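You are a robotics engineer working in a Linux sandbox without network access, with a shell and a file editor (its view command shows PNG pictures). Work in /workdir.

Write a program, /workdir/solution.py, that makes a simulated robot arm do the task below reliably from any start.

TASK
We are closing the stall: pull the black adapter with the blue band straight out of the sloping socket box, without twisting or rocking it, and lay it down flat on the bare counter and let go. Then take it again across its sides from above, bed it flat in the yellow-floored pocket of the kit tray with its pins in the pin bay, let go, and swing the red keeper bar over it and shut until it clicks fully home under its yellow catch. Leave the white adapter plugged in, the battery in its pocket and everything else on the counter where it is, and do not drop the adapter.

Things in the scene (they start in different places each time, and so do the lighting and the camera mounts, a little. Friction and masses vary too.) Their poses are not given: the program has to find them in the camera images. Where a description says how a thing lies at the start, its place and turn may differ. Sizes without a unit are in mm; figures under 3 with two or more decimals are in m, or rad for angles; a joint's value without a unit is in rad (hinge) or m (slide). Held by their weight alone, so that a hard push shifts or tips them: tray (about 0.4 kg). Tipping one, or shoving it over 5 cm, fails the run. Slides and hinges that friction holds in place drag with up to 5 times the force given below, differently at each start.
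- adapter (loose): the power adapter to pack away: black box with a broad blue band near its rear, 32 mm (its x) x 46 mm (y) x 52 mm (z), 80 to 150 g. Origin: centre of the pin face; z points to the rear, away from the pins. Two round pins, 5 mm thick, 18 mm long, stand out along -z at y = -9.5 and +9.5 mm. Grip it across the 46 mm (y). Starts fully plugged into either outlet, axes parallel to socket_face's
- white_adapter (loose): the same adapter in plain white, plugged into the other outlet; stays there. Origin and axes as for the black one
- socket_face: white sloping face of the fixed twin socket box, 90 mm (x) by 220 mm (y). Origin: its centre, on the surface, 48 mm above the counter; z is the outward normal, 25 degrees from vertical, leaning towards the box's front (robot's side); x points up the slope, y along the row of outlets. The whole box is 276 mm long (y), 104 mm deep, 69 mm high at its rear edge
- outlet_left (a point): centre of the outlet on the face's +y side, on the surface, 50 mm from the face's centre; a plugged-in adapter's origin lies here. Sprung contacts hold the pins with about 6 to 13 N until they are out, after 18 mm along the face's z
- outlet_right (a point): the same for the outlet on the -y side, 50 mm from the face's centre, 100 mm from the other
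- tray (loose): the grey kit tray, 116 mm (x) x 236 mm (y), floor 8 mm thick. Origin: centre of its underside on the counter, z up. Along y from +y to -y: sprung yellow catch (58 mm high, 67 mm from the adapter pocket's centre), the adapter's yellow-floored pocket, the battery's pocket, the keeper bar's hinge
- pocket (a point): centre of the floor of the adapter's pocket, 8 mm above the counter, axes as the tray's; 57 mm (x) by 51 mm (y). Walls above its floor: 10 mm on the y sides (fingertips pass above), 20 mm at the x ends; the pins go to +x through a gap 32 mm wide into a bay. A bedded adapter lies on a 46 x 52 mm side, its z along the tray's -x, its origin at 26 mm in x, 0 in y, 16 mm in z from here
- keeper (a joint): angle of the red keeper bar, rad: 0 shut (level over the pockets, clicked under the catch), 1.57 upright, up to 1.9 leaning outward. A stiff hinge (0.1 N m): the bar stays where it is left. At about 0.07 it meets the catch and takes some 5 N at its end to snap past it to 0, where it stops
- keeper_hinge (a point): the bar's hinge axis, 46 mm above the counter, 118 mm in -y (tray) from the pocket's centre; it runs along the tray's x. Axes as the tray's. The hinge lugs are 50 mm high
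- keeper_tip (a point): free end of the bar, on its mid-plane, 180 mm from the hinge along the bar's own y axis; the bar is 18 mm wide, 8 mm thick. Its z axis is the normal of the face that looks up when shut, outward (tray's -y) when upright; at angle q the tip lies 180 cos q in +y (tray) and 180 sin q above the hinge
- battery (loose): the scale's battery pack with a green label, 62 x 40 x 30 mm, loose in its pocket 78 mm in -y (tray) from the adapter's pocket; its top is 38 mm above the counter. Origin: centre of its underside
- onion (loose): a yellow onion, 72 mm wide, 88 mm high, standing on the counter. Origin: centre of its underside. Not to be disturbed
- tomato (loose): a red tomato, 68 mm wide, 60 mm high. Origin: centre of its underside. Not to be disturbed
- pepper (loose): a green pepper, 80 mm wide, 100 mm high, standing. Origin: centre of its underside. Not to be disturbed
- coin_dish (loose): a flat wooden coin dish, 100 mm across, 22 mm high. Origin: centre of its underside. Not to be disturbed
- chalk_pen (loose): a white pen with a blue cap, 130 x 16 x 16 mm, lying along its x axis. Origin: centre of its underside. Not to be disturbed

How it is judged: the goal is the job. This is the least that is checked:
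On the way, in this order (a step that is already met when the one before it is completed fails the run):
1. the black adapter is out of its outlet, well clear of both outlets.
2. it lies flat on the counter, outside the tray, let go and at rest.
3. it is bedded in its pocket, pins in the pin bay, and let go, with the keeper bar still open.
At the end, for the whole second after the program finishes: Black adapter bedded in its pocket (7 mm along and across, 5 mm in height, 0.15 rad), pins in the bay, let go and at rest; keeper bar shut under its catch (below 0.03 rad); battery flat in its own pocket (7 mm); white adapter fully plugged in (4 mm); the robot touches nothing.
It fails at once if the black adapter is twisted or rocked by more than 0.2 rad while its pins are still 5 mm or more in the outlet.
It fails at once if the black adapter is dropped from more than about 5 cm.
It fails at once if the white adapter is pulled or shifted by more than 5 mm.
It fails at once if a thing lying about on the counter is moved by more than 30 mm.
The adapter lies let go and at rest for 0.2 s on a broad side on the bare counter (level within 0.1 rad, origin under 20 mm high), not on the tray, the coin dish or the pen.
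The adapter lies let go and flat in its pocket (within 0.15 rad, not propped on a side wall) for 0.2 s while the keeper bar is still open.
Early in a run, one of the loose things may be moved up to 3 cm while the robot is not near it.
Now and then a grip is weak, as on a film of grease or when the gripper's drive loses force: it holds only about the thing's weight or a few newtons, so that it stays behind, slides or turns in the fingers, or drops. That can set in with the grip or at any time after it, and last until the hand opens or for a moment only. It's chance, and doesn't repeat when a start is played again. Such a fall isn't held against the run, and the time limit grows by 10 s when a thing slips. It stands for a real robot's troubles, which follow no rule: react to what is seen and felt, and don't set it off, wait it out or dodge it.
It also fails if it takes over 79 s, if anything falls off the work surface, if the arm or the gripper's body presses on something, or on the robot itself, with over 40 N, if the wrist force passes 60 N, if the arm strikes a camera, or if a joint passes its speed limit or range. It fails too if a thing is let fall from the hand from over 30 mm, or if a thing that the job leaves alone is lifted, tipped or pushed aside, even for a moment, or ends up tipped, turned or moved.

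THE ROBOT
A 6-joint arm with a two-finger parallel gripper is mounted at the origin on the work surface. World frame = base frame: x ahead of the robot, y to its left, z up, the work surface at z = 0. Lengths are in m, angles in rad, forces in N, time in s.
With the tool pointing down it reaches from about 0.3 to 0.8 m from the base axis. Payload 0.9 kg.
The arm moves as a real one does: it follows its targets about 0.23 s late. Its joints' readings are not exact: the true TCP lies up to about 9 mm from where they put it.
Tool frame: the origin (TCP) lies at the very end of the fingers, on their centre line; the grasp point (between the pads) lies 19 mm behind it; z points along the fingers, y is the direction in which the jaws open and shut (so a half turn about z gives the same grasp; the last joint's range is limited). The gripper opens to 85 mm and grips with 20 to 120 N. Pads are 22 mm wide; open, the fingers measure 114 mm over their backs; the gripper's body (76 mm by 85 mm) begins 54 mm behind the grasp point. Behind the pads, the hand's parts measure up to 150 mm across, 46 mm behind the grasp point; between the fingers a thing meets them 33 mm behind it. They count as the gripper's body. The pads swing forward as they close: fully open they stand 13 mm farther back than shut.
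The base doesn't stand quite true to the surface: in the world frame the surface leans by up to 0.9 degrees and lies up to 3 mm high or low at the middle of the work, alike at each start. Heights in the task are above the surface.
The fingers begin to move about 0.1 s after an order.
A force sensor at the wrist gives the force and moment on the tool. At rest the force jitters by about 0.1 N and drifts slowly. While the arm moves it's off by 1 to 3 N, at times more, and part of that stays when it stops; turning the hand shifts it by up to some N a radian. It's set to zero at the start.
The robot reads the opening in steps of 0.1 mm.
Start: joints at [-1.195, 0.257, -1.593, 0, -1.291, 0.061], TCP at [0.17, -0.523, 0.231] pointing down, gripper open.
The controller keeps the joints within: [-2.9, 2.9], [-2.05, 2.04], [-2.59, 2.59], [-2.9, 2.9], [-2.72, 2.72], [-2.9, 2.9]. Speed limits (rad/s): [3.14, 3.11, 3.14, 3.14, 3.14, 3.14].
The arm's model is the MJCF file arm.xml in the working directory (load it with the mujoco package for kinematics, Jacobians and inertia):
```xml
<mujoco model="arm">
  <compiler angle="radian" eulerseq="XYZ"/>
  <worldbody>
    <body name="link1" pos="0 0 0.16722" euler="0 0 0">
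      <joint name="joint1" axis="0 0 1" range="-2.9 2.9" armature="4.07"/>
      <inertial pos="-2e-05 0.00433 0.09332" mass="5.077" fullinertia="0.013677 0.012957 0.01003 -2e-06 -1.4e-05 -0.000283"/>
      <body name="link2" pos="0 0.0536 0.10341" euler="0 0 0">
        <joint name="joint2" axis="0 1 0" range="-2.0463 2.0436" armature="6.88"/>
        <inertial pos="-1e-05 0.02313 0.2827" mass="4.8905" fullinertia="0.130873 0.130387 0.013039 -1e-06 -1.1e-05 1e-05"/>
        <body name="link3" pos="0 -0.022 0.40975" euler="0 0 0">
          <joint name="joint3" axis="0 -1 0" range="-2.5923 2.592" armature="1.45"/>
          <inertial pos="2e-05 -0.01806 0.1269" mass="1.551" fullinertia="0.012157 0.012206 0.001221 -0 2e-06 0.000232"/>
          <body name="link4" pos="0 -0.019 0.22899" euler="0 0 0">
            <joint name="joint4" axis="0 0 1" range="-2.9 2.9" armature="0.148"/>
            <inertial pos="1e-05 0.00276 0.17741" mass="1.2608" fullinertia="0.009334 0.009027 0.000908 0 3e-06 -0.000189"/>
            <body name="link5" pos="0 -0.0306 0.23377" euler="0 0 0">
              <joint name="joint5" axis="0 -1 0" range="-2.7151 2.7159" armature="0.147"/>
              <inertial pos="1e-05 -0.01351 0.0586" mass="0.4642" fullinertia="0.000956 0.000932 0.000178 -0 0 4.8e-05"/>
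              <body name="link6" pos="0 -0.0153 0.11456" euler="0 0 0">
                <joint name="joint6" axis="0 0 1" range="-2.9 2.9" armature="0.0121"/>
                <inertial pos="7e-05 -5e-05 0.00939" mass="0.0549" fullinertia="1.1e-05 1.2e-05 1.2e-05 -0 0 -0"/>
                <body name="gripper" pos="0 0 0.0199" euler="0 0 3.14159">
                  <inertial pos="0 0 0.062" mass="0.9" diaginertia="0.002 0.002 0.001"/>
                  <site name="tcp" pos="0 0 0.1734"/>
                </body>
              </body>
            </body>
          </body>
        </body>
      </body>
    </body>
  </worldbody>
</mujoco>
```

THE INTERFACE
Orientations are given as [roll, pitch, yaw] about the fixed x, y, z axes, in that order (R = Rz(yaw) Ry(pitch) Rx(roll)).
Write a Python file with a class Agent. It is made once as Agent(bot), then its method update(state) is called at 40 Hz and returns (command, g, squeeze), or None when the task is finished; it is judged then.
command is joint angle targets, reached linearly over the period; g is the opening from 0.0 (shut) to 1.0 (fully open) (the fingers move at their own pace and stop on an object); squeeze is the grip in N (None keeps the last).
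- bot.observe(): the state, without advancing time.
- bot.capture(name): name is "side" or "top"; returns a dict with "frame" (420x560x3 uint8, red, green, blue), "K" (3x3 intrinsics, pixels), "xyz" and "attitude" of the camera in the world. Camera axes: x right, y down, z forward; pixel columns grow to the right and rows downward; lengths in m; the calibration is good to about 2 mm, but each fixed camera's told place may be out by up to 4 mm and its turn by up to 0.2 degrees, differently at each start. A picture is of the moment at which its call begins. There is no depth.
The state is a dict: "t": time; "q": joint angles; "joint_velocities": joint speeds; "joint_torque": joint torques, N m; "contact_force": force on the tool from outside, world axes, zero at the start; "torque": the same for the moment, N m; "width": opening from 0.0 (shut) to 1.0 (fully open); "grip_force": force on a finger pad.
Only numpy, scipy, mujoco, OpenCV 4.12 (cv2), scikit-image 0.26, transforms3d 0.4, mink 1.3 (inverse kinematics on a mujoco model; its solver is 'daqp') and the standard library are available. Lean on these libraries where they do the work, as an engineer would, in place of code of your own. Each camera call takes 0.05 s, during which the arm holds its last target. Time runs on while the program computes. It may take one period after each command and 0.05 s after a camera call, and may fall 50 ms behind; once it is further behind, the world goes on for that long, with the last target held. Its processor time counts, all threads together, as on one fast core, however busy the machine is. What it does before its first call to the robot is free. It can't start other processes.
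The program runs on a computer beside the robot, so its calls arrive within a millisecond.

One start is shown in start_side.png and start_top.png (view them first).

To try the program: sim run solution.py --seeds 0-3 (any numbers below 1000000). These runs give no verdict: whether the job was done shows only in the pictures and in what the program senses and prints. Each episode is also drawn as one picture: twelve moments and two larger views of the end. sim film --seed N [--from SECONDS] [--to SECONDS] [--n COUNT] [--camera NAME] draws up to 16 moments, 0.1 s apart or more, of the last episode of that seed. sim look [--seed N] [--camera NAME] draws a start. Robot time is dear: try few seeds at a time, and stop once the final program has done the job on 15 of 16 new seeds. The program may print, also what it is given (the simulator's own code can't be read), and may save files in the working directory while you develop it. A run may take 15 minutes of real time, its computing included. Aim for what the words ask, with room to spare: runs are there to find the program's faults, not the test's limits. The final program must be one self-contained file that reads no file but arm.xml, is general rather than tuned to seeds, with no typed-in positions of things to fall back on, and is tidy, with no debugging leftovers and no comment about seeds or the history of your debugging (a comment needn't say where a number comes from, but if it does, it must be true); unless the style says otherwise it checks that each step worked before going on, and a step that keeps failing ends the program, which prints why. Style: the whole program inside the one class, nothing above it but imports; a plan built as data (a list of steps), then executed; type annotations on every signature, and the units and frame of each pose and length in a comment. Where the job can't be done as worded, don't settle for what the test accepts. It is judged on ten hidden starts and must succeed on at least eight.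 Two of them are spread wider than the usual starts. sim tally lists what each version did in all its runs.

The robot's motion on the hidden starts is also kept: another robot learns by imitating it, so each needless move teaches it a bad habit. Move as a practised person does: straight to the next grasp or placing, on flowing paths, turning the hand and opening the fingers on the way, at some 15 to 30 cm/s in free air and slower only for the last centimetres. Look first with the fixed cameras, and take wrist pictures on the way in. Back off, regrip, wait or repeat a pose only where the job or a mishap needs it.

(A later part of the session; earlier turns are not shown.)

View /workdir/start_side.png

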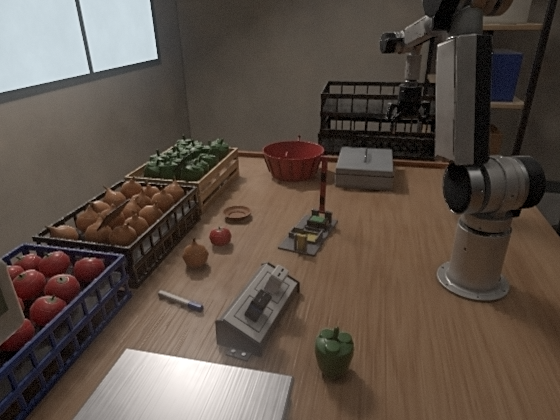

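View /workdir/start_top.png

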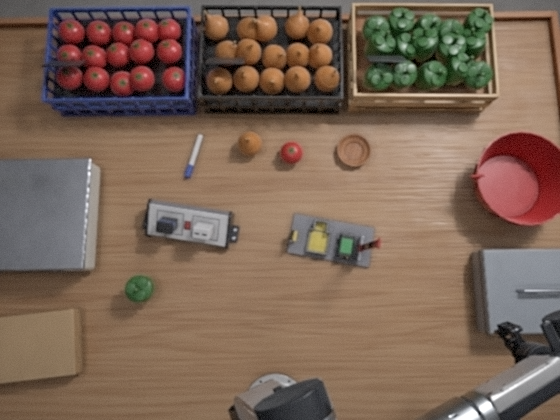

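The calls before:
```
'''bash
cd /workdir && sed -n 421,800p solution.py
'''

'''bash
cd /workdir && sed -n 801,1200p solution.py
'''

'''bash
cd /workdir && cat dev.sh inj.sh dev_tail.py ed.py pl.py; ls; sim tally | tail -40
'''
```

```text
        upper = self._yaw(heading) @ [np.sin(pitch), 0.0, np.cos(pitch)]  # the side that will lie on top
        raised = centre[2] > self.HALF[0] + 0.003  # off the counter its height is less certain
        point = centre + self.hand_shift
        point += 0.009 * upper + 0.003 * axes[:, 2] if plugged else (0.004 if raised else 0.009) * upper
        bearing = np.arctan2(centre[1], centre[0])
        yaw = bearing + self._wrap(heading - bearing)
        # With the pins towards the base the hand stays unturned, and so leans the other way.
        yaw, sense = (yaw, 1.0) if abs(yaw - bearing) < 2.4 else (yaw - np.sign(yaw - bearing) * np.pi, -1.0)
        return [self._pose(point, yaw, -sense * share * pitch) for share in (0.65, 0.55, 0.45, 0.35)]

    def _route_to_counter(self, lift: Path) -> Path:
        """Extends a lift to the handiest bare place where the adapter can lie in line with the pocket."""
        heading = self._pin_heading(self.adapter)
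        sense = np.sign(np.cos(self.grasp[3] - heading))
        yaw = np.clip(self.grasp[3] + self._wrap(self.tray[2] - heading), -2.3, 2.3)
        tilt = self.grasp[4] + sense * self._pitch(self.adapter)
        places = np.mgrid[0.38:0.68:0.01, -0.35:0.40:0.01].reshape(2, -1).T
        # m, along and across the pocket: the ground under the adapter, the hand and its way back
        footprint = np.array([(x, y) for x in (-0.02, 0.02, 0.04) for y in (-0.04, 0.0, 0.04)]
                             + [(x, y) for x in (-0.10, -0.06, -0.03) for y in (-0.045, 0.0, 0.045)])
        room = self._room(places[:, None] + footprint @ self._yaw(self.tray[2])[:2, :2].T).min(axis=1)
        to_pocket = np.linalg.norm(places - self._on_tray(self.POCKET)[:2], axis=1)
        to_hinge = np.linalg.norm(places - self._on_tray(self.HINGE)[:2], axis=1)
        cost = (np.linalg.norm(places - self.pose[:2], axis=1) + 1.5 * to_pocket
                + 15.0 * np.maximum(0.035 - room, 0.0) + 5.0 * np.maximum(0.20 - to_hinge, 0.0))
        cost[room < 0.008] = np.inf
        while np.isfinite(cost.min()):
            goal = self._pose([*places[cost.argmin()], self.HALF[0] + 0.010], yaw, tilt)
            doubt = 0.0 if self._is_plugged(self.adapter) else 0.012  # m, of the adapter's height in the hand
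            path = [*lift, (goal + 0.095 * self.UP, self.FREE), (goal + (0.024 + doubt) * self.UP, 0.18),
                    (goal + (0.009 + doubt) * self.UP, 0.05), (goal - (0.016 + doubt) * self.UP, self.CREEP)]
            if self._can_follow([*path, *self._drawn_back(goal, 0.09)]):
                return path
            cost[np.linalg.norm(places - goal[:2], axis=1) < 0.025] = np.inf
        raise self.Fault("there is no bare place to lay the adapter")

    def _drawn_back(self, pose: Pose, distance: float) -> Path:
        """Slides the open fingers off the adapter and on towards the base by a distance (m)."""
        back = -self._pose([*pose[:2], 0.0]) / np.linalg.norm(pose[:2])
        end = pose + distance * back + 0.055 * self.UP
        end[4] /= 2
        return [(self._backed(pose, 0.035), 0.16), (end, 0.2)]

    def _retreat(self, pose: Pose, joints: np.ndarray) -> Path:
        """The shortest way back from a hand pose that uncovers the adapter for the top camera."""
        top = self.empty_views["top"]
        corners = self._corners(np.array([0.034, 0.026, 0.0])) @ self._yaw(pose[3]).T + np.r_[pose[:2], 0.032]
        columns, rows = self._project(top, corners).astype(int).T
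        for distance in np.arange(0.05, 0.20, 0.01):
            path = self._drawn_back(pose, distance)
            joints = self._solve(path[-1][0], joints)
            if not self._arm_mask(top, joints)[rows, columns].any():
                break
        return path

    def _travel(self, goal: Pose) -> Path:
        """A way through free air to a hand pose, over the things on the counter and the keeper bar."""
        start, span = self.pose, goal - self.pose
        length = np.linalg.norm(span[:2])
        if length < 0.2 and 0.075 < start[2] < 0.10 and goal[2] < 0.075 and abs(span[3]) < 0.1:
            return [(goal, 0.2)]
        path = []
        if start[2] < 0.15:
            path.append((self._backed(start, 0.16 - start[2]), 0.2))
        tip = self._bar_tip()
        share = (tip[:2] - start[:2]) @ span[:2] / max(length ** 2, 1e-6)
        if np.linalg.norm((start + np.clip(share, 0.0, 1.0) * span)[:2] - tip[:2]) < 0.13:
            for part in np.clip(share + np.array([-0.12, 0.12]) / max(length, 1e-3), 0.0, 1.0):
                via = start + part * span
                via[2] = max(via[2], tip[2] + 0.05)
                path.append((via, self.FREE))
        if goal[2] < 0.12:
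            path.append((np.r_[goal[:2], 0.15, goal[3:]], self.FREE))
        return [*path, (goal, self.FREE)]

    def _approach(self, goal: Pose, standoff: float) -> Path:
        """A way to a hand pose whose last stretch (m) runs along the fingers."""
        return [*self._travel(self._backed(goal, standoff)), (goal, self.NEAR)]

    def _wary_approach(self, goal: Pose, stretch: float = 0.024) -> Path:
        """An approach that creeps over a last stretch (m) on which the fingers might meet something."""
        return [*self._approach(self._backed(goal, stretch), 0.03), (goal, self.CREEP)]

    def _bar_tip(self) -> np.ndarray:
        """The free end of the keeper bar (m, world)."""
        return self._on_tray(self.HINGE + self.BAR_LENGTH * np.array([0.0, np.cos(self.keeper), np.sin(self.keeper)]))

    def _on_bar(self, angle: float, freed: float, tilt: float = 0.0) -> tuple[Pose, float]:
        """The hand pose and opening (m) that put the outer fingertip on the bar at an angle (rad).

        With freed at 0 the fingers lie along the bar, one on each face; at 1 they stand upright and
        open, and the inner one is beyond the catch.
        """
        opening = np.interp(freed, [0.0, 0.7], [self.BAR_HOLD, self.BAR_PRESS])
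        # m: easing outwards keeps the pads from jamming on the steep bar; sliding inwards presses the tray down
        radius = np.interp(angle, [0.3, self.BAR_FREE_ANGLE, 1.4], [0.144, 0.1545, 0.153])
        turn = self._pose(np.zeros(3), self.tray[2], (1 - freed) * tilt, (1 - freed) * (angle - np.pi / 2))
        _, outward, fingers = self._tool_axes(turn).T
        on_bar = Rotation.from_euler("x", angle).apply([0.0, radius, self.BAR_HALF_THICKNESS])
        depth = self.GRASP_DEPTH - self.PAD_SWING * (opening / self.FULL_OPENING) ** 3
        point = self._on_tray(self.HINGE + on_bar) + self.hand_shift - opening / 2 * outward - depth * fingers
        return turn + self._pose(point), float(opening)

    def _sweep(self) -> tuple[list[Pose], list[float]]:
        """Hand poses and openings (m) that swing the keeper bar from where it stands to just above its catch."""
        steep = self.keeper > self.BAR_FREE_ANGLE
        angles = np.linspace(self.keeper + (0.0 if steep else 0.1), 0.11, 18)
        freed = np.interp(angles, [0.2, self.BAR_FREE_ANGLE], [1.0, 0.0 if steep else 1.0])
        for tilt in (0.0, 0.2, 0.4):  # rad: pointing the fingers away from the base lengthens the reach
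            poses, openings = zip(*(self._on_bar(angle, share, tilt) for angle, share in zip(angles, freed)))
            if self._can_follow([(pose, self.FREE) for pose in (self._backed(poses[0], 0.06), *poses)]):
                return list(poses), list(openings)
        raise self.Fault("the keeper bar is out of reach")

    # ------------------------------------------------------------------ moving and feeling

    def _go_to_bar(self) -> Task:
        """Rises over the keeper bar and comes down along it, with a finger on each side."""
        poses, openings = self._sweep()
        over = self._backed(poses[0], 0.058)
        path = [(np.r_[self.pose[:2], max(self.pose[2], over[2] - 0.08), self.pose[3:]], self.FREE)]
        if self.keeper > self.BAR_FREE_ANGLE:
            inward = self._pose(self._yaw(self.tray[2])[:, 1])
            path.append((over + min(0.05, max((self.pose - over) @ inward, 0.0)) * inward, self.FREE))
        path += [(over, 0.2), (poses[0], self.NEAR)]
        opening = max(openings[0], 0.044)
        if (yield from self._move(path, touch=6.0, jaws=lambda pose: opening if pose[2] > 0.1 else self.opening)) is not None:
            raise self.Fault("the fingers met something on the way to the bar")

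    def _move(self, path: Path, touch: Optional[float] = None, feel_from: int = 0,
              until: Optional[Callable[[], bool]] = None, jaws: Optional[Callable[[Pose], float]] = None) -> Task:
        """Follows a path with rounded corners, and stops short on contact.

        touch is the upward force (N) that counts as contact, from the stretch to path[feel_from] on;
        until is a further reason to stop; jaws gives the opening (m) for each hand pose on the way.
        Returns None at the path's end, else the place of the contact (m, world, from the hand).
        """
        poses, _, durations = zip((self.pose, None, 0.0), *self._trace(path))
        poses, times = np.array(poses), np.cumsum(durations)
        kernel = np.hanning(self.BLEND_TICKS + 2)[1:-1]
        margin = self.BLEND_TICKS * self.PERIOD
        clock = np.arange(self.PERIOD - margin, times[-1] + margin, self.PERIOD)
        samples = np.array([np.convolve(np.interp(clock, times, column), kernel / kernel.sum(), "valid")
                            for column in poses.T]).T
        samples = np.vstack([samples, [poses[-1]] * self.DELAY_TICKS])
        waypoint = path[feel_from - 1][0] if feel_from else self.pose
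        feel_time = times[np.abs(poses - waypoint).sum(axis=1).argmin()] + (margin if feel_from else 0.0)
        for tick, sample in enumerate(samples):
            velocity = (sample[:3] - self.pose[:3]) / self.PERIOD
            speed = np.linalg.norm(velocity)
            self.pose = sample
            if jaws is not None:
                self.opening = jaws(sample)
            yield
            change = self.wrenches[-1] - self._rest_wrench()
            felt = touch is not None and tick * self.PERIOD > feel_time and change[2] > touch + 25.0 * speed
            self.grip_faltered |= self.holding and self.state["grip_force"] < self.squeeze / 2
            if self.holding and not self._has_grip():
                yield from self._brake(samples[tick:])
                raise self.Fault("the adapter slipped out of the fingers")
            if felt or (until is not None and until()):
                self.pose = np.r_[self._hand_pose(self.state["q"])[:3], sample[3:]] + 0.0012 * self.UP
                return self._contact_place(change)
            force = self.state["contact_force"]
            if np.linalg.norm(force) > self.BUMP_FORCE and force @ velocity < 0.0:
                self.pose = self._hand_pose(self.state["q"])
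                self.pose[:3] += 0.003 * force / np.linalg.norm(force)
                raise self.Fault("the hand bumped into something")
        return None

    def _brake(self, samples: np.ndarray) -> Task:
        """Slows to a stop along the hand poses that were still to come."""
        for place in np.cumsum(np.linspace(1.0, 0.0, 8)):
            self.pose = np.array([np.interp(place, np.arange(len(samples)), column) for column in samples.T])
            yield

    def _wait(self, seconds: float) -> Task:
        for _ in range(round(seconds / self.PERIOD)):
            yield

    def _centre_jaws(self) -> Task:
        """Closes slowly on the plugged adapter, and steps towards the pad that is still free."""
        jaws = self._tool_axes(self.pose)[:, 1]
        rest = np.mean(list(self.wrenches)[-3:], axis=0)[:3]
        self.opening = 0.064
        while self.opening > 2 * self.HALF[1] - 0.003:
            self.opening -= 0.036 * self.PERIOD
            yield
            push = (self.state["contact_force"] - rest) @ jaws
            gap = self._width() - 2 * self.HALF[1]
            if abs(push) > 1.5 and gap > 0.002:
                self.opening = self._width()
                start, step = self.pose, self._pose(np.sign(push) * gap / 2 * jaws)
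                for share in np.linspace(0.0, 1.0, 9)[1:]:
                    self.pose = start + share * step
                    yield
                return

    def _grip(self, squeeze: float) -> Task:
        """Closes the fingers on the adapter with a force (N), and checks the opening and the pads' force."""
        for _ in range(3):
            self.opening, self.squeeze = 0.0, squeeze
            widths = deque(maxlen=4)
            for tick in range(60):
                yield
                widths.append(self._width())
                if tick > 6 and np.ptp(widths) < 0.0004:
                    break
            if not self._has_grip():
                raise self.Fault(f"the fingers shut to {1000 * self._width():.0f} mm, not on the adapter's sides")
            if self.state["grip_force"] > squeeze / 2:
                self.grasp, self.holding, self.grip_faltered = self._hand_pose(self.state["q"]), True, False
                return
            yield from self._let_go(0.062)
        raise self.Fault("the fingers have no force")

    def _let_go(self, opening: float) -> Task:
        """Opens the fingers to an opening (m)."""
        self.opening, self.holding = opening, False
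        for _ in range(40):
            if self._width() < 2 * self.HALF[1] + 0.001:
                self.released = self._hand_pose(self.state["q"])
            elif self._width() > opening - 0.008:
                return
            yield
        raise self.Fault("the fingers did not open")

    def _width(self) -> float:
        """The opening of the fingers, m."""
        return self.state["width"] * self.FULL_OPENING

    def _has_grip(self) -> bool:
        return -0.008 < self._width() - 2 * self.HALF[1] < 0.012

    def _rest_wrench(self) -> np.ndarray:
        """What the force sensor has read of late (N and N m, world)."""
        return np.median(self.wrenches, axis=0)

    def _contact_place(self, wrench: np.ndarray) -> np.ndarray:
        """Where a wrench (N and N m, world) acts under the hand: m, world, from the tool's axis."""
        force, moment = wrench[:3], wrench[3:]
        drop = -0.19  # m, world z: from the force sensor to the underside of the held adapter
        return np.array([drop * force[0] - moment[1], drop * force[1] + moment[0], 0.0]) / max(force[2], 1.0)

    # ------------------------------------------------------------------ kinematics

    @staticmethod
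    def _wrap(angle: float) -> float:
        return (angle + np.pi) % (2 * np.pi) - np.pi

    @staticmethod
    def _yaw(angle: float) -> np.ndarray:
        cos, sin = np.cos(angle), np.sin(angle)
        return np.array([[cos, -sin, 0.0], [sin, cos, 0.0], [0.0, 0.0, 1.0]])

    @staticmethod
    def _pose(point: Sequence[float], yaw: float = 0.0, tilt: float = 0.0, roll: float = 0.0) -> Pose:
        """A hand pose, or a step between two, from a point (m, world) and angles (rad)."""
        return np.r_[point, yaw, tilt, roll]

    @staticmethod
    def _tool_axes(pose: Pose) -> np.ndarray:
        """The rotation from tool to world."""
        return Rotation.from_euler("ZXY", [pose[3], pose[5], -pose[4]]).as_matrix() * [1.0, -1.0, -1.0]

    def _backed(self, pose: Pose, distance: float) -> Pose:
        """A hand pose drawn back along its fingers by a distance (m)."""
        return pose - distance * self._pose(self._tool_axes(pose)[:, 2])

    def _hand_pose(self, joints: np.ndarray) -> Pose:
        self.arm.update(np.asarray(joints))
        tcp = self.arm.get_transform_frame_to_world("tcp", "site").as_matrix()
        yaw, roll, pitch = Rotation.from_matrix(tcp[:3, :3] * [1.0, -1.0, -1.0]).as_euler("ZXY")
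        near = joints[0] - joints[5]  # rad: picks the yaw's branch that goes with the last joint
        point = tcp[:3, 3] - self.GRASP_DEPTH * tcp[:3, 2] - self.READING_OFFSET
        return self._pose(point, near + self._wrap(yaw - near), -pitch, roll)

    def _solve(self, pose: Pose, seed: np.ndarray) -> np.ndarray:
        """The joint angles for a hand pose, near a seed."""
        axes = self._tool_axes(pose)
        tcp = pose[:3] + self.GRASP_DEPTH * axes[:, 2] + self.READING_OFFSET
        self.reach_task.set_target(mink.SE3.from_rotation_and_translation(mink.SO3.from_matrix(axes), tcp))
        self.arm.update(seed)
        for _ in range(8):
            velocity = mink.solve_ik(self.arm, [self.reach_task], 1.0, "daqp", 1e-8, limits=self.limits)
            self.arm.integrate_inplace(velocity, 1.0)
            if np.abs(self.reach_task.compute_error(self.arm)).max() < 2e-5:
                break
        return self.arm.q

    def _trace(self, path: Path) -> Iterator[tuple[Pose, np.ndarray, float]]:
        """Short steps along a path: the hand pose, the joint angles and the time (s) that the step takes."""
        pose, joints = self.pose, self.targets[-1]
        for goal, speed in path:
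            distance, turn = np.linalg.norm((goal - pose)[:3]), np.abs((goal - pose)[3:]).max()
            count = int(max(distance / 0.04, turn / 0.15)) + 1
            duration = max(distance / speed, turn / self.TURN_RATE, 1e-6) / count
            for pose in np.linspace(pose, goal, count + 1)[1:]:
                before, joints = joints, self._solve(pose, joints)
                yield pose, joints, max(duration, np.abs(joints - before).max() / self.JOINT_RATE)

    def _can_follow(self, path: Path) -> bool:
        """Whether the arm meets every pose of a path, clear of its limits and with elbow and wrist bent."""
        return all(np.abs(self._hand_pose(joints) - pose).max() < 0.001 and joints[2] < -0.4 and joints[4] < -0.2
                   and (np.abs(joints) < self.joint_range - 0.04).all() for pose, joints, _ in self._trace(path))

    # ------------------------------------------------------------------ the things' geometry

    @staticmethod
    def _corners(half: np.ndarray) -> np.ndarray:
        """The corners of a box with given half sizes, about its centre."""
        return np.unique(np.array(list(itertools.product((-1.0, 1.0), repeat=3))) * half, axis=0)

    def _on_tray(self, point: np.ndarray) -> np.ndarray:
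        """A point of the tray frame in the world (m)."""
        return self._yaw(self.tray[2]) @ point + np.r_[self.tray[:2], 0.0]

    def _tray_outline(self, tray: np.ndarray) -> np.ndarray:
        """The corners (m, world) of the floor of a tray at a ground pose."""
        return self._corners(self.TRAY_HALF) @ self._yaw(tray[2]).T + np.r_[tray[:2], self.TRAY_HALF[2]]

    def _face_axes(self, box: np.ndarray) -> np.ndarray:
        """The rotation from the face of a socket box at a ground pose to the world."""
        return Rotation.from_euler("yz", [-self.FACE_SLOPE, box[2]]).as_matrix()

    def _face_outline(self, box: np.ndarray) -> np.ndarray:
        """The corners (m, world) of the white face of a socket box at a ground pose."""
        return self._corners(self.FACE_HALF) @ self._face_axes(box).T + np.r_[box[:2], self.FACE_HEIGHT]

    def _lying(self, place: np.ndarray, heading: float, floor: float) -> Body:
        """The adapter on a broad side: centred on a place (m, world x and y), on a floor (m, world z)."""
        axes = Rotation.from_euler("yz", [-np.pi / 2, heading]).as_matrix()
        return self.Body(np.r_[place, floor + self.HALF[0]], axes)

    def _seat(self) -> Body:
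        """The adapter as it is to lie in the pocket."""
        return self._lying(self._on_tray(self.POCKET)[:2], self.tray[2], self.POCKET[2])

    @staticmethod
    def _pin_heading(body: Body) -> float:
        """The direction in which the pins point, seen from above (rad, world)."""
        ahead = np.cross(body.axes[:, 1], [0.0, 0.0, 1.0])
        ahead *= -np.sign(ahead @ body.axes[:, 2]) or 1.0
        return float(np.arctan2(ahead[1], ahead[0]))

    @staticmethod
    def _pitch(body: Body) -> float:
        """How far the pins point below the level (rad)."""
        return float(np.arcsin(np.clip(body.axes[2, 2], -1.0, 1.0)))

    def _is_plugged(self, body: Body) -> bool:
        offset = (body.centre - self.outlet.centre) @ self.outlet.axes
        in_line = body.axes[:, 2] @ self.outlet.axes[:, 2] > 0.97 and np.linalg.norm(offset[:2]) < 0.008
        return bool(in_line and -0.006 < offset[2] < self.PIN_LENGTH + 0.004)

    def _is_standing(self, body: Body) -> bool:
        return bool(abs(body.axes[2, 0]) < 0.4 and body.centre[2] < 0.04)

    def _is_bedded(self, body: Body) -> bool:
        seat = self._seat()
        return bool(np.abs((body.centre - seat.centre) @ seat.axes).max() < 0.009 and abs(body.axes[2, 0]) > 0.99
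                    and abs(self._wrap(self._pin_heading(body) - self.tray[2])) < 0.15)

    def _is_lying(self, body: Body) -> bool:
        return bool(abs(body.axes[2, 0]) > 0.995 and abs(body.centre[2] - self.HALF[0]) < 0.003)

    def _is_ready(self, body: Body) -> bool:
        """Whether the adapter lies on the counter so that it can go to the pocket with hardly a turn."""
        in_line = abs(self._wrap(self._pin_heading(body) - self.tray[2])) < 0.3
        return bool(self._is_lying(body) and in_line and self.laid_down)

    # ------------------------------------------------------------------ pictures

    def _look(self, name: str) -> View:
        shot = self.bot.capture(name)
        to_camera = Rotation.from_euler("xyz", shot["attitude"]).as_matrix().T
        matrix = shot["K"] @ np.c_[to_camera, -to_camera @ shot["xyz"]]
        view = self.View(shot["frame"].astype(np.float32), matrix, np.asarray(shot["xyz"]), shot["K"][0, 0], np.zeros(0))
        return view._replace(hidden=self._arm_mask(view, self.state["q"]))
```

```text
    def _look_twice(self) -> dict[str, View]:
        return {name: self._look(name) for name in ("top", "side")}

    def _refresh_scene(self, top: View, adapter: Body) -> None:
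        """Brings the empty scene and the map up to date, in case something has been moved."""
        corners = self._corners(self.HALF + 0.025) @ adapter.axes.T + adapter.centre
        stale = top.hidden | self._hull_mask(top, self._project(top, corners))
        empty = self.empty_views["top"]
        image = np.where(stale[..., None], empty.image, cv2.GaussianBlur(top.image, (0, 0), 0.6))
        self.empty_views["top"] = empty._replace(image=image)
        self.clearance = self._map_clearance(self.empty_views["top"])

    def _aligned(self, side: View, place: np.ndarray) -> View:
        """A side view brought into line with the top camera around a place (m, world)."""
        near_tray, near_box = (1.0 / (np.sum((place[:2] - pose[:2]) ** 2) + 1e-4) for pose in (self.tray, self.box))
        shift = np.average(self.side_shifts, axis=0, weights=[near_tray, near_box])
        return side._replace(matrix=side.matrix + np.outer(np.r_[shift, 0.0], side.matrix[2]))

    @staticmethod
    def _project(view: View, points: np.ndarray) -> np.ndarray:
        """Points (m, world) as pixels (column, row)."""
        rays = points @ view.matrix[:, :3].T + view.matrix[:, 3]
        return rays[..., :2] / rays[..., 2:]

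    @staticmethod
    def _hull_mask(view: View, pixels: np.ndarray) -> np.ndarray:
        """True inside the convex hull of some pixels (column, row)."""
        mask = np.zeros(view.image.shape[:2], np.uint8)
        return cv2.fillConvexPoly(mask, cv2.convexHull((16 * pixels).astype(np.int32)), 1, shift=4).view(bool)

    def _arm_mask(self, view: View, joints: np.ndarray) -> np.ndarray:
        """The pixels that the arm may cover at given joint angles."""
        pose = self._hand_pose(joints)
        _, _, shoulder, elbow, forearm, wrist, flange, palm = self.arm.data.xpos.copy()
        elbow_axis, wrist_axis = self.arm.data.xmat[[3, 5], 1::3]
        _, jaws, fingers = self._tool_axes(pose).T
        knuckles = pose[:3] - 0.055 * fingers
        capsules = [(np.zeros(3), shoulder, 0.11), (shoulder, elbow + 0.04 * elbow_axis, 0.075),
                    (elbow, elbow + 0.08 * elbow_axis, 0.08), (elbow - 0.02 * elbow_axis, forearm, 0.048),
                    (forearm, wrist + 0.03 * wrist_axis, 0.038), (wrist, wrist + 0.06 * wrist_axis, 0.045),
                    (wrist, flange, 0.038),
                    (palm, knuckles - 0.035 * fingers, 0.042),
                    (knuckles - 0.052 * jaws, knuckles + 0.052 * jaws, 0.024)]  # ends (m, world), radius (m)
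        for side in (-jaws, jaws):
            tip = pose[:3] + 0.008 * fingers + (self._width() / 2 + 0.005) * side
            capsules.append((knuckles + 0.045 * side, tip, 0.014))
        mask = np.zeros(view.image.shape[:2], np.uint8)
        for start, end, radius in capsules:
            ends = np.array([start, end])
            depth = (ends @ view.matrix[2, :3] + view.matrix[2, 3]).min()
            first, last = self._project(view, ends).round().astype(int).tolist()
            cv2.line(mask, first, last, 1, int(2 * radius * view.focal / depth))
        return mask > 0

    def _flatten(self, view: View, height: float) -> np.ndarray:
        """The picture laid onto the map, true for things at a height (m)."""
        to_world = np.array([[0.0, self.CELL, self.MAP_CORNER[0]], [self.CELL, 0.0, self.MAP_CORNER[1]],
                             [0.0, 0.0, height], [0.0, 0.0, 1.0]])
        return cv2.warpPerspective(view.image, view.matrix @ to_world, self.MAP_SHAPE[::-1],
                                   flags=cv2.INTER_LINEAR | cv2.WARP_INVERSE_MAP, borderMode=cv2.BORDER_REPLICATE)

    def _blobs(self, mask: np.ndarray, least_area: float) -> list[np.ndarray]:
        """The places (m, world x and y) of the cells of each blob on the map over an area (m^2)."""
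        count, labels, stats, _ = cv2.connectedComponentsWithStats(mask.astype(np.uint8))
        return [np.argwhere(labels == label) * self.CELL + self.MAP_CORNER for label in range(1, count)
                if stats[label, cv2.CC_STAT_AREA] * self.CELL ** 2 > least_area]

    def _map_clearance(self, top: View) -> np.ndarray:
        """The distance (m) from each map cell to the nearest one that is not bare counter."""
        logs = np.log(cv2.GaussianBlur(self._flatten(top, 0.0), (0, 0), 0.8) + 5.0)
        hue = np.diff(logs, axis=2)
        off_colour = np.linalg.norm(hue - np.median(hue[40:140:3, 60:240:3], axis=(0, 1)), axis=2) > 0.13
        # The wood's grain runs along the rows, so a change across them has to be stronger to count.
        down, along = np.gradient(logs[..., 1])
        busy = np.zeros(self.MAP_SHAPE, np.uint8)
        for cells in self._blobs(off_colour | (np.hypot(0.65 * down, along) > 0.034), 0.0001):
            busy[tuple(((cells - self.MAP_CORNER) / self.CELL).round().astype(int).T)] = 1
        return cv2.distanceTransform(1 - busy, cv2.DIST_L2, 5) * self.CELL

    def _room(self, places: np.ndarray) -> np.ndarray:
        """The clearance (m) at places (m, world x and y)."""
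        cells = np.clip(((places - self.MAP_CORNER) / self.CELL).round().astype(int), 0, np.array(self.MAP_SHAPE) - 1)
        return self.clearance[cells[..., 0], cells[..., 1]]

    # ------------------------------------------------------------------ finding the box and the tray

    def _fit_outline(self, view: View, feature: np.ndarray, outline: Callable[[np.ndarray], np.ndarray],
                     guess: np.ndarray, doubt: float = 5.0) -> tuple[np.ndarray, float]:
        """Fits a convex thing's outline to the edges at which a feature image falls off outwards.

        The guess may be out by doubt (pixels).
        Returns the ground pose and the share of the outline that lies on such an edge.
        """
        fit = np.r_[guess, 0.0]  # the last entry is the outline's swelling by blur, pixels
        for reach in (doubt, 2.5, 2.0):  # pixels
            corners = self._project(view, outline(fit))
            hull = cv2.convexHull(corners.astype(np.float32), returnPoints=False).ravel()
            weights, normals = [], []  # each sample as a blend of corners, and its outward normal
            for first, last in zip(hull, np.roll(hull, -1)):
                edge = corners[last] - corners[first]
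                length = np.linalg.norm(edge)
                for share in np.arange(2.5, length - 2.5, 1.5) / length:
                    weights.append(np.bincount([first, last], [1 - share, share], len(corners)))
                    normals.append([edge[1] / length, -edge[0] / length])
            weights, normals = np.array(weights), np.array(normals)
            steps = np.arange(-reach - 0.75, reach + 0.8, 0.25)
            probes = ((weights @ corners)[:, None] + steps[:, None] * normals[:, None]).astype(np.float32)
            profiles = cv2.remap(feature, probes, None, cv2.INTER_CUBIC)
            seen = ~cv2.remap(view.hidden.astype(np.uint8), probes, None, cv2.INTER_NEAREST).any(axis=1)
            if seen.mean() < 0.3:
                return guess, 0.0
            falls, steps = profiles[:, :-6] - profiles[:, 6:], steps[3:-3]
            strength = falls.max(axis=1)
            near = np.abs(steps - steps[falls.argmax(axis=1), None]) < 1.5
            peaks = np.maximum(falls - 0.6 * strength[:, None], 0.0) * near + 1e-9
            edges = ((weights @ corners) * normals).sum(axis=1) + peaks @ steps / peaks.sum(axis=1)
            trust = seen * np.clip(strength / max(np.median(strength[seen]), 1e-6), 0.0, 1.0)

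            def misses(trial: np.ndarray) -> np.ndarray:
                points = weights @ self._project(view, outline(trial))
                return trust * ((points * normals).sum(axis=1) + trial[3] - edges)

            result = least_squares(misses, fit, loss="cauchy", f_scale=0.4, x_scale="jac", ftol=1e-3, max_nfev=12)
            fit = result.x
        return fit[:3], float(np.mean((np.abs(result.fun) < 0.6) & (trust > 0.4)))

    def _find_box(self, top: View) -> np.ndarray:
        """The ground pose of the socket box, from its white face."""
        flat = self._flatten(top, self.FACE_HEIGHT)
        whiteness = flat.min(axis=2)
        red = (self._redness(flat) > 0.1) & (flat[..., 0] > flat[..., 2] + 25.0)
        switches = [cells.mean(axis=0) for cells in self._blobs(red, 0.0001)]
        size = np.array([2 * self.FACE_HALF[0] * np.cos(self.FACE_SLOPE), 2 * self.FACE_HALF[1]])
        guesses = []
        for level in range(110, 230, 20):
            white = cv2.morphologyEx((whiteness > level).astype(np.uint8), cv2.MORPH_CLOSE, np.ones((3, 3), np.uint8))
            for cells in self._blobs(white, 0.4 * size.prod()):
                centre, sides, angle = cv2.minAreaRect((1000 * cells).astype(np.float32))
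                yaw = self._wrap(2 * np.radians(angle + (90.0 if sides[0] > sides[1] else 0.0))) / 2
                centre = np.array(centre) / 1000
                # The red switch marks the middle even where a glint joins on to the face.
                centre = next((place for place in switches if np.linalg.norm(place - centre) < 0.02), centre)
                guesses.append((np.abs(np.sort(sides) / 1000 - size).sum(), np.r_[centre, yaw]))
        for _, guess in sorted(guesses, key=lambda pair: pair[0])[:4]:
            box, support = self._fit_outline(top, top.image.min(axis=2), self._face_outline, guess, 2.5)
            if support > 0.7:
                return box
        raise self.Fault("the socket box is not in the picture")

    def _align_cameras(self, side: View) -> None:
        """Notes how far the side camera sees the tray and the socket box from where the top one has them."""
        things = [(self.tray, self._greyness(side.image), self._tray_outline),
                  (self.box, side.image.min(axis=2), self._face_outline)]
        for index, (pose, feature, outline) in enumerate(things):
            fit, support = self._fit_outline(side, feature, outline, pose)
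            by_side, by_top = (outline(one).mean(axis=0) for one in (fit if support > 0.5 else pose, pose))
            self.side_shifts[index] = self._project(side, by_side) - self._project(side, by_top)
        # At the box, across the side camera's sight, the hand aims half way between the two.
        across = np.cross(by_top - side.eye, [0.0, 0.0, 1.0])
        self.hand_shift = 0.5 * across * ((by_side - by_top) @ across) / (across @ across)

    def _find_black_outlet(self, top: View) -> Body:
        """The black adapter, plugged into the outlet over which the picture is darker."""
        axes, middle = self._face_axes(self.box), np.r_[self.box[:2], self.FACE_HEIGHT]
        centres = middle + np.array([[0.0, y, self.HALF[2]] for y in (self.OUTLET_Y, -self.OUTLET_Y)]) @ axes.T
        shades = [cv2.getRectSubPix(top.image, (9, 9), pixel.tolist()).mean() for pixel in self._project(top, centres)]
        if min(shades) > 0.7 * max(shades):
            raise self.Fault("neither outlet holds a black adapter")
        return self.Body(centres[np.argmin(shades)], axes)

    @staticmethod
    def _greyness(image: np.ndarray) -> np.ndarray:
        """About 0 on anything grey, about -0.25 on wood, in light or shade."""
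        return (image[..., 2] - image[..., 0]) / (image[..., 2] + image[..., 0] + 5.0)

    def _find_tray(self, top: View, last: Optional[np.ndarray] = None) -> np.ndarray:
        """The ground pose of the tray. If it is too much hidden, the last known pose stands."""
        greyness = self._greyness(top.image)
        for guess in itertools.chain([] if last is None else [last], self._tray_guesses(top)):
            tray, support = self._fit_outline(top, greyness, self._tray_outline, guess)
            if support > 0.65:
                return tray
        if last is None:
            raise self.Fault("the tray is not in the picture")
        return last

    def _tray_guesses(self, top: View) -> list[np.ndarray]:
        """Rough ground poses from pairs of a yellow floor and a green label the right way apart."""
        red, green, blue = cv2.split(self._flatten(top, self.POCKET[2]) + 5.0)
        yellow = ((green > 0.85 * red) & (green < 1.1 * red) & (blue < 0.68 * green)).astype(np.uint8)
        floors = self._blobs(cv2.morphologyEx(yellow, cv2.MORPH_OPEN, np.ones((3, 3), np.uint8)), 0.001)
        red, green, blue = cv2.split(self._flatten(top, self.LABEL[2]) + 5.0)
        labels = self._blobs((green > 1.25 * red) & (green > 1.15 * blue), 0.0006)
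        guesses = []
        for floor, label in itertools.product(floors, labels):
            along = floor.mean(axis=0) - label.mean(axis=0)
            if abs(np.linalg.norm(along) - (self.POCKET - self.LABEL)[1]) < 0.015:
                for bay in (0.1, 0.0):  # rad: the yellow pin bay, if it shows, pulls the floor's centre aside
                    yaw = np.arctan2(-along[0], along[1]) + bay
                    guesses.append(np.r_[label.mean(axis=0) - (self._yaw(yaw) @ self.LABEL)[:2], yaw])
        return guesses

    @staticmethod
    def _redness(image: np.ndarray) -> np.ndarray:
        """About 0 on wood and on anything grey, 0.1 and more on red."""
        red, green, blue = cv2.split(image)
        return (red + blue - 2 * green) / (red + green + blue + 15.0)

    def _find_keeper(self, top: View) -> float:
        """The keeper bar's angle (rad): the one at which its outline holds the most red."""
        redness = self._redness(top.image)
        score = np.clip(redness - np.median(redness) - 0.045, -0.07, 0.10) * (top.image[..., 0] > 55.0)
        section = self._corners(np.array([self.BAR_HALF_WIDTH, 0.0, self.BAR_HALF_THICKNESS]))
        bar = np.vstack([section, section + [0.0, self.BAR_LENGTH, 0.0]])  # m, bar frame
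        angles, scores = np.arange(0.0, 1.92, 0.02), []
        for turn in Rotation.from_euler("x", angles[:, None]).as_matrix():
            points = (bar @ turn.T + self.HINGE) @ self._yaw(self.tray[2]).T + np.r_[self.tray[:2], 0.0]
            scores.append(score[self._hull_mask(top, self._project(top, points))].sum())
        return float(angles[np.argmax(scores)])

    # ------------------------------------------------------------------ finding the adapter

    def _without_adapter(self, view: View) -> View:
        """A first picture with the plugged adapter painted over: the scene against which it is looked for."""
        corners = self._corners(self.HALF + 0.004) @ self.outlet.axes.T + self.outlet.centre
        face = self._project(view, self._face_outline(self.box))
        white = np.percentile(view.image[self._hull_mask(view, face)], 70, axis=0)
        image = np.where(self._hull_mask(view, self._project(view, corners))[..., None], white, view.image)
        return view._replace(image=cv2.GaussianBlur(image.astype(np.float32), (0, 0), 0.6))

    def _cues(self, image: np.ndarray, empty: np.ndarray, wood: np.ndarray) -> tuple[np.ndarray, ...]:
        """Compares a picture with the empty scene, given the colour of the wood.

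        Returns, per pixel, how much it looks like the adapter's body (0 to 1), how far that can be
        trusted (0 to 1), and how much of the band's blue it has (grey levels).
        """
        warmth, warmth_before = -self._greyness(image), -self._greyness(empty)
        shade = image[..., 0] / (empty[..., 0] + 1.0)
        # On wood it shows as a loss of colour, which no shadow brings; on grey and white only as darkness.
        on_wood = np.clip((warmth_before - 0.06) / 0.08, 0.0, 1.0)
        greyed = np.maximum((0.88 - warmth / warmth_before.clip(0.06, 0.28)) / 0.35, (0.52 - shade) / 0.1)
        body = on_wood * greyed.clip(0.0, 1.0) + (1 - on_wood) * np.clip((0.78 - shade) / 0.2, 0.0, 1.0)
        trust = on_wood + 0.7 * (1 - on_wood) * np.clip((empty[..., 0] / wood[0] - 0.4) / 0.2, 0.0, 1.0)
        trust *= np.where(empty[..., 1] > 0.85 * empty[..., 0], 1 - 0.5 * on_wood, 1.0)  # yellow greys in shadow
        purple = np.cross([1.0, 1.0, 1.0], wood)  # a colour axis on which wood and grey are both 0
        blue = np.minimum(image @ (2.0 * purple / purple[2]), image[..., 2] - image[..., 0] * wood[2] / wood[0])
        return body, trust, np.maximum(blue - 8.0, 0.0)

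    def _wood_colour(self, view: View) -> np.ndarray:
        return np.median(self._flatten(view, 0.0)[40:140:3, 60:240:3], axis=(0, 1))

    def _render(self, view: View, body: Body, pixels: np.ndarray) -> tuple[np.ndarray, np.ndarray]:
        """How much of each pixel (2 x n) the adapter covers, and how brightly its band shows there."""
        marks = self._project(view, body.centre + np.vstack([np.zeros(3), 0.01 * body.axes.T]))
        to_pixels = (marks[1:] - marks[0]) / 0.01  # pixels per m along each of the adapter's axes
        outward = np.sign((view.eye - body.centre) @ body.axes)
        # The three faces turned to the camera, then the band on two of them (m, adapter frame).
        spans = np.array([[1, 2], [0, 2], [0, 1], [1, 2], [0, 2]])
        centres = (np.eye(3) * outward * self.HALF)[[0, 1, 2, 0, 1]]
        halves = self.HALF[spans]
        centres[3:, 2], halves[3:, 1] = self.BAND_Z, self.BAND_HALF
        sides = to_pixels[spans] * halves[..., None]
        normals = sides[:, ::-1, ::-1] * [1.0, -1.0]
        normals /= np.linalg.norm(normals, axis=2, keepdims=True) + 1e-9
        extent = np.abs((sides * normals).sum(axis=2, keepdims=True)).astype(np.float32)
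        middle = ((marks[0] + centres @ to_pixels)[:, None] * normals).sum(axis=2, keepdims=True)
        across = normals.astype(np.float32) @ pixels - middle.astype(np.float32)
        sharpness = np.float32([1.0, 1.0, 1.0, 0.7, 0.7])[:, None, None]  # per pixel: colour blurs more than shade
        cover = (np.tanh(sharpness * (extent - across)) + np.tanh(sharpness * (extent + across))).prod(axis=1) / 4
        light = 0.6 + 0.4 * (outward * body.axes[2])[:2]
        return np.minimum(cover[:3].sum(axis=0), 1.0), light @ cover[3:]

    def _misfits(self, views: dict[str, View], place: np.ndarray) -> tuple[Callable[[Body], np.ndarray], float]:
        """A function that compares an adapter near a place (m, world) with the pictures.

        With it comes the sum of squares that the pictures leave if there is no adapter at all.
        """
        patches, unexplained = [], 0.0
        for name, view in views.items():
            view = view if name == "top" else self._aligned(view, place)
            scale = view.focal / np.linalg.norm(place - view.eye)  # pixels per m
            radius, size = int(0.062 * scale), np.array(view.hidden.shape[::-1])
            column, row = np.clip(self._project(view, place).astype(int), radius, size - radius - 1)
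            window = np.s_[row - radius:row + radius + 1, column - radius:column + radius + 1]
            seen = ~view.hidden[window]
            cues = self._cues(view.image[window], self.empty_views[name].image[window], self.wood[name])
            body, trust, blue = (cue[seen] for cue in cues)
            weight = (1.0 if name == "top" else 0.6) / (0.05 * scale)
            blue = blue / blue.max(initial=30.0)
            patches.append((view, np.mgrid[window][::-1, seen].astype(np.float32), body, trust, blue, weight))
            unexplained += weight ** 2 * (np.square(trust * body).sum() + np.square(1.5 * blue).sum())

        def misfits(adapter: Agent.Body) -> np.ndarray:
            parts = [np.zeros(6)]
            for view, pixels, body, trust, blue, weight in patches:
                cover, band = self._render(view, adapter, pixels)
                gain = np.clip(band @ blue / (band @ band + 1e-6), 0.5, 2.5)
                parts += [weight * trust * (cover - body), 1.5 * weight * (gain * band - blue)]
            return np.concatenate(parts)

        return misfits, float(unexplained)

    def _fit_adapter(self, views: dict[str, View], guess: Body, free: Sequence[int],
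                     own_axes: bool = False) -> tuple[Body, float]:
        """Refines an adapter pose, and returns it with its match: over 1 in plain view, under 0 if absent.

        free picks from shifts along x, y, z and turns about them, in the world or the adapter's own axes.
        """
        misfits, unexplained = self._misfits(views, guess.centre)
        frame = guess.axes if own_axes else np.eye(3)
        choice = np.diag([0.005] * 3 + [0.2] * 3)[list(free)]  # m and rad per unit of the search

        def moved(trial: np.ndarray) -> Agent.Body:
            shift, turn = (trial @ choice).reshape(2, 3) @ frame.T
            return self.Body(guess.centre + shift, Rotation.from_rotvec(turn).as_matrix() @ guess.axes)

        best, rest = self._minimise(lambda trial: misfits(moved(trial)), len(free))
        return moved(best), unexplained - rest

    @staticmethod
    def _minimise(misfits: Callable[[np.ndarray], np.ndarray], size: int) -> tuple[np.ndarray, float]:
        """Least squares from zero, over parameters of about unit scale: the best ones and the sum of squares."""
        def slopes(trial: np.ndarray) -> np.ndarray:
            return approx_fprime(trial, misfits, 0.03).reshape(-1, size)

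        result = least_squares(misfits, np.zeros(size), slopes, ftol=5e-4, max_nfev=10)
        return result.x, float(2 * result.cost)

    def _pinpoint(self, top: View, body: Body) -> Body:
        """Refines the pose of the adapter lying on bare wood, using only colours that no shadow changes."""
        column, row = self._project(top, body.centre).astype(int)
        window = np.s_[row - 17:row + 18, column - 17:column + 18]
        seen = ~top.hidden[window]
        wood = np.median(self.empty_views["top"].image[window], axis=(0, 1))
        colours = top.image[window][seen] @ null_space(wood[None])
        pixels = np.mgrid[window][::-1, seen].astype(np.float32)
        start, unit = np.r_[body.centre[:2], self._pin_heading(body)], np.array([0.003, 0.003, 0.1])  # m, m, rad

        def moved(trial: np.ndarray) -> Agent.Body:
            x, y, heading = start + trial * unit
            return self._lying(np.array([x, y]), heading, 0.0)

        def misfits(trial: np.ndarray) -> np.ndarray:
            layers = np.c_[*self._render(top, moved(trial), pixels), np.ones(len(colours))]
            return (layers @ np.linalg.lstsq(layers, colours, rcond=None)[0] - colours).ravel()

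        return moved(self._minimise(misfits, 3)[0]) if seen.mean() > 0.5 else body

    def _find_adapter(self, views: dict[str, View]) -> Optional[Body]:
        """The adapter in any place and posture, or None if nothing in the pictures matches it."""
        top = views["top"]
        plugged, match = self._fit_adapter(views, self.outlet, free=(2,), own_axes=True)
        if match > self.FAINT_MATCH and self._is_plugged(plugged):
            return plugged
        body, trust, blue = self._cues(top.image, self.empty_views["top"].image, self.wood["top"])
        fresh = (body * trust * ~top.hidden).astype(np.float32)
        heat, band = (cv2.GaussianBlur(self._flatten(top._replace(image=cue), 0.025), (0, 0), 4.0)
                      for cue in (fresh, (fresh * blue).astype(np.float32)))
        peaks = peak_local_max(heat, min_distance=5, threshold_abs=0.25)
        fits = []
        for cell in sorted(peaks, key=lambda cell: -heat[tuple(cell)] - 0.1 * band[tuple(cell)])[:2]:
            fits += self._fit_postures(views, np.r_[cell * self.CELL + self.MAP_CORNER, 0.025])
        found, match = max(fits, key=lambda fit: fit[1], default=(None, 0.0))
        if match < self.FAIR_MATCH:
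            return None
        # Its height is hard to see, so whatever looks bedded from above is left for the fingers to feel.
        seated, seat_match = self._fit_adapter({"top": top}, self._seat(), free=(0, 1, 5))
        misfits, unexplained = self._misfits({"top": top}, found.centre)
        if self._is_bedded(seated) and seat_match > unexplained - np.square(misfits(found)).sum() - 0.12:
            return seated
        return self._pinpoint(top, found) if self._is_lying(found) else found

    def _fit_postures(self, views: dict[str, View], point: np.ndarray) -> list[tuple[Body, float]]:
        """Fits the adapter near the top camera's line of sight through a point (m, world)."""
        sight = (views["top"].eye - point) / (views["top"].eye - point)[2]
        in_tray = np.abs((point[:2] - self.tray[:2]) @ self._yaw(self.tray[2])[:2, :2]) - self.TRAY_HALF[:2]
        in_box = np.abs((point[:2] - self.box[:2]) @ self._yaw(self.box[2])[:2, :2]) - [0.052, 0.138]
        bare = min(in_tray.max(), in_box.max()) > 0.03
        floors = [0.0] if bare else [0.0, 0.008, 0.025] if in_tray.max() < in_box.max() else [0.0, 0.025, 0.055]
        views = {"top": views["top"]} if bare else views  # on the bare counter its height is known
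        # Turns (rad, about x and y) that put it on a broad side, a narrow side and its rear, with its half height.
        postures = [(0.0, -np.pi / 2, self.HALF[0]), (np.pi / 2, 0.0, self.HALF[1]), (np.pi, 0.0, self.HALF[2])]
        misfits, _ = self._misfits(views, point + 0.5 * floors[-1] * sight)
        guesses = []
        for floor, (roll, pitch, half), quarter in itertools.product(floors, postures, range(4)):
            turns = Rotation.from_euler("xyz", [(roll, pitch, (4 * quarter + step) * np.pi / 8) for step in range(4)])
            bodies = [self.Body(point + (floor + half - point[2]) * sight, axes) for axes in turns.as_matrix()]
            guesses.append(min(((np.square(misfits(body)).sum(), body) for body in bodies), key=lambda pair: pair[0]))
        best = [body for _, body in sorted(guesses, key=lambda pair: pair[0])[:12]]
        fits = sorted((self._fit_adapter(views, body, free=(0, 1, 5)) for body in best), key=lambda fit: -fit[1])
        if not bare:  # it may be propped on something; a level posture is kept unless that fits clearly better
            propped = [self._fit_adapter(views, body, free=range(6)) for body, _ in fits[:2]]
            fits += [(body, match - 0.06) for body, match in propped]
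        return fits
```

```text
cat solution.py dev_tail.py $2 | sed 's/Agent\.Body/"Body"/; s/Agent\.View/"View"/' > dev.py; sim run dev.py --seeds $1
(cat inj.py; echo "CASES=[('$2',$3)]") > inj_$1.py; cat solution.py dev_tail.py inj_$1.py | sed 's/Agent\.Body/"Body"/; s/Agent\.View/"View"/' > dev_$1.py; sim run dev_$1.py --seeds $1 | grep -v "^1 run"; rm inj_$1.py dev_$1.py

import pickle, os, time
np.set_printoptions(suppress=True,linewidth=200,precision=3)
Base=Agent
class Rec:
    def __init__(s,bot): s.bot=bot; s.pics=[]
    def observe(s): return s.bot.observe()
    def capture(s,n):
        c=s.bot.capture(n); s.pics.append((n,c,s.a.state,s.a.tag)); return c
class Agent(Base):
    def __init__(s,bot):
        s.tag=''; s.log=[]; r=Rec(bot); r.a=s; Base.__init__(s,r)
        def wrap(n,f):
            def g():
                s.tag=n.replace(' ','_'); s.t0=s.state['t']; print(f"[{s.state['t']:.1f} {n}]",end=' ')
                return (yield from f())
            return g
        s.plan=[Base.Step(p.name,wrap(p.name,p.action),wrap('recover',p.recovery)) for p in s.plan]
    def _fit_adapter(s,views,guess,free,own_axes=False):
        b,m=Base._fit_adapter(s,views,guess,free,own_axes)
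        if s.tag.startswith('check') and not hasattr(s,'q_'): print('fit',((b.centre-guess.centre)@s._yaw(s.tray[2])*1000).round(1),round(s._wrap(s._pin_heading(b)-s._pin_heading(guess)),3),round(m,2),'tray',(s.tray*1000).round(1))
        return b,m
    def _find_adapter(s,v):
        t=time.process_time(); s.q_=1; b=Base._find_adapter(s,v); del s.q_; print('found',None if b is None else (b.centre,'up',b.axes[2],'head',round(s._pin_heading(b),2)),round(time.process_time()-t,2)); return b
    def _contact_place(s,w):
        p=Base._contact_place(s,w); print('touch z',round(s._hand_pose(s.state['q'])[2]*1000,1),'at',(p@s._yaw(s.tray[2])*1000).round(0)[:2],w[:3].round(1),end=' '); return p
    def _centre_jaws(s):
        p=s.pose; yield from Base._centre_jaws(s); print('centred',round((s.pose-p)[:3]@s._yaw(p[3])[:,1]*1000,1),end=' ')
    def fault(s,r): return r
    def update(s,st):
        r=Base.update(s,st)
        s.log.append(dict(st,tag=s.tag,cmd=s.pose.copy(),act=s._hand_pose(st['q']),g=s.opening/.085))
        if r is None:
            for n in('top','side'): s.bot.capture(n)
            f=f"logs/r{int(s.box[0]*1000)}_{int(s.box[1]*1000)}.pkl"; pickle.dump((s.log,s.bot.pics),open(f,'wb')); print(f)
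            return r
        return s.fault(r)
    def _pinpoint(s,top,b):
        r=Base._pinpoint(s,top,b); print('pin',((r.centre-s.released[:3])@s._yaw(s.tray[2])*1000).round(1)[:2],round(s._wrap(s._pin_heading(r)-s.released[3]),3),end=' '); return r
    def _execute(s):
        yield from Base._execute(s)
        s.tag='inspect'; t0=s.tray.copy()
        yield from s._move(s._travel(s._viewpoints(s.tray[:2])[0])); top=s._look('top'); s._look('side')
        best=max((s._fit_outline(top,s._greyness(top.image),s._tray_outline,t0+[0,d,0]) for d in(0,.012,.024,-.012)),key=lambda r:r[1]); s.tray=best[0]
        F=max(np.linalg.norm(r['contact_force']) for r in s.log if r['tag']=='shut_keeper') if any(r['tag']=='shut_keeper' for r in s.log) else 0
        print('END tray moved',((s.tray-t0)*1000).round(1),round(best[1],2),'bar',s._find_keeper(top),'keeperF',round(F,1))
s=open('solution.py').read()
def rep(a,b):
    global s
    assert s.count(a)==1,(s.count(a),a); s=s.replace(a,b)
def save(): open('solution.py','w').write(s)
def between(a,b,new):
    i=s.index(a); j=s.index(b,i); rep(s[i:j],new)
import pickle,sys,numpy as np
np.set_printoptions(suppress=True,linewidth=220,precision=1)
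L,P=pickle.load(open(sys.argv[1],'rb'))[:2]
tags=sys.argv[2].split(','); k=int(sys.argv[3])
for r in L[::k]:
    if r['tag'] in tags or tags==['all']: print(f"{r['t']:.2f} {r['tag']:6s}",r['cmd'][:3]*1000,(r['act']-r['cmd'])[:3]*1000,'F',r['contact_force'],'M',r['torque']*100,f"g{r['g']*85:.0f} w{r['width']*85:.1f} gf{r['grip_force']:.0f}")
arm.xml
cap.py
cmp.py
cmp2.py
data
dev.py
dev.sh
dev_tail.py
ed.py
exp1.py
exp2.py
fv.py
geo.py
geo2.py
inj.py
inj.sh
inj_.py
k.py
logs
m.png
m2.png
mt.py
off.py
ov.py
pics
pl.py
probe.py
pv.py
rv.py
solution.py
start_side.png
start_top.png
z0.png
z2.png
versions 1-15: 43 runs
version 16, dev_14.py: 1 runs, on seeds 14; peak wrist force 53 N, highest fall 27 mm, largest shift of a thing to be left alone 0 mm
version 17, dev_10.py: 1 runs, on seeds 10; peak wrist force 25 N, highest fall 56 mm, largest shift of a thing to be left alone 0 mm
version 18, dev_12.py: 1 runs, on seeds 12; peak wrist force 25 N, highest fall 33 mm, largest shift of a thing to be left alone 0 mm
version 19, dev_14.py: 1 runs, on seeds 14; peak wrist force 25 N, highest fall 33 mm, largest shift of a thing to be left alone 0 mm
version 20, dev_15.py: 1 runs, on seeds 15; peak wrist force 44 N, highest fall 27 mm, largest shift of a thing to be left alone 0 mm
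version 21, dev_16.py: 1 runs, on seeds 16; peak wrist force 26 N, highest fall 46 mm, largest shift of a thing to be left alone 0 mm
version 22, dev.py: 1 runs, on seeds 15; peak wrist force 23 N, highest fall 0 mm, largest shift of a thing to be left alone 0 mm
version 23, dev_10.py: 1 runs, on seeds 10; peak wrist force 60 N, highest fall 56 mm, largest shift of a thing to be left alone 0 mm
version 24, dev_12.py: 1 runs, on seeds 12; peak wrist force 24 N, highest fall 35 mm, largest shift of a thing to be left alone 0 mm
version 25, dev_16.py: 1 runs, on seeds 16; peak wrist force 67 N, highest fall 65 mm, largest shift of a thing to be left alone 0 mm
version 26, dev_17.py: 1 runs, on seeds 17; peak wrist force 27 N, highest fall 5 mm, largest shift of a thing to be left alone 0 mm
version 27, dev_18.py: 1 runs, on seeds 18; peak wrist force 49 N, highest fall 55 mm, largest shift of a thing to be left alone 1 mm
The program as it stands hasn't run.
```

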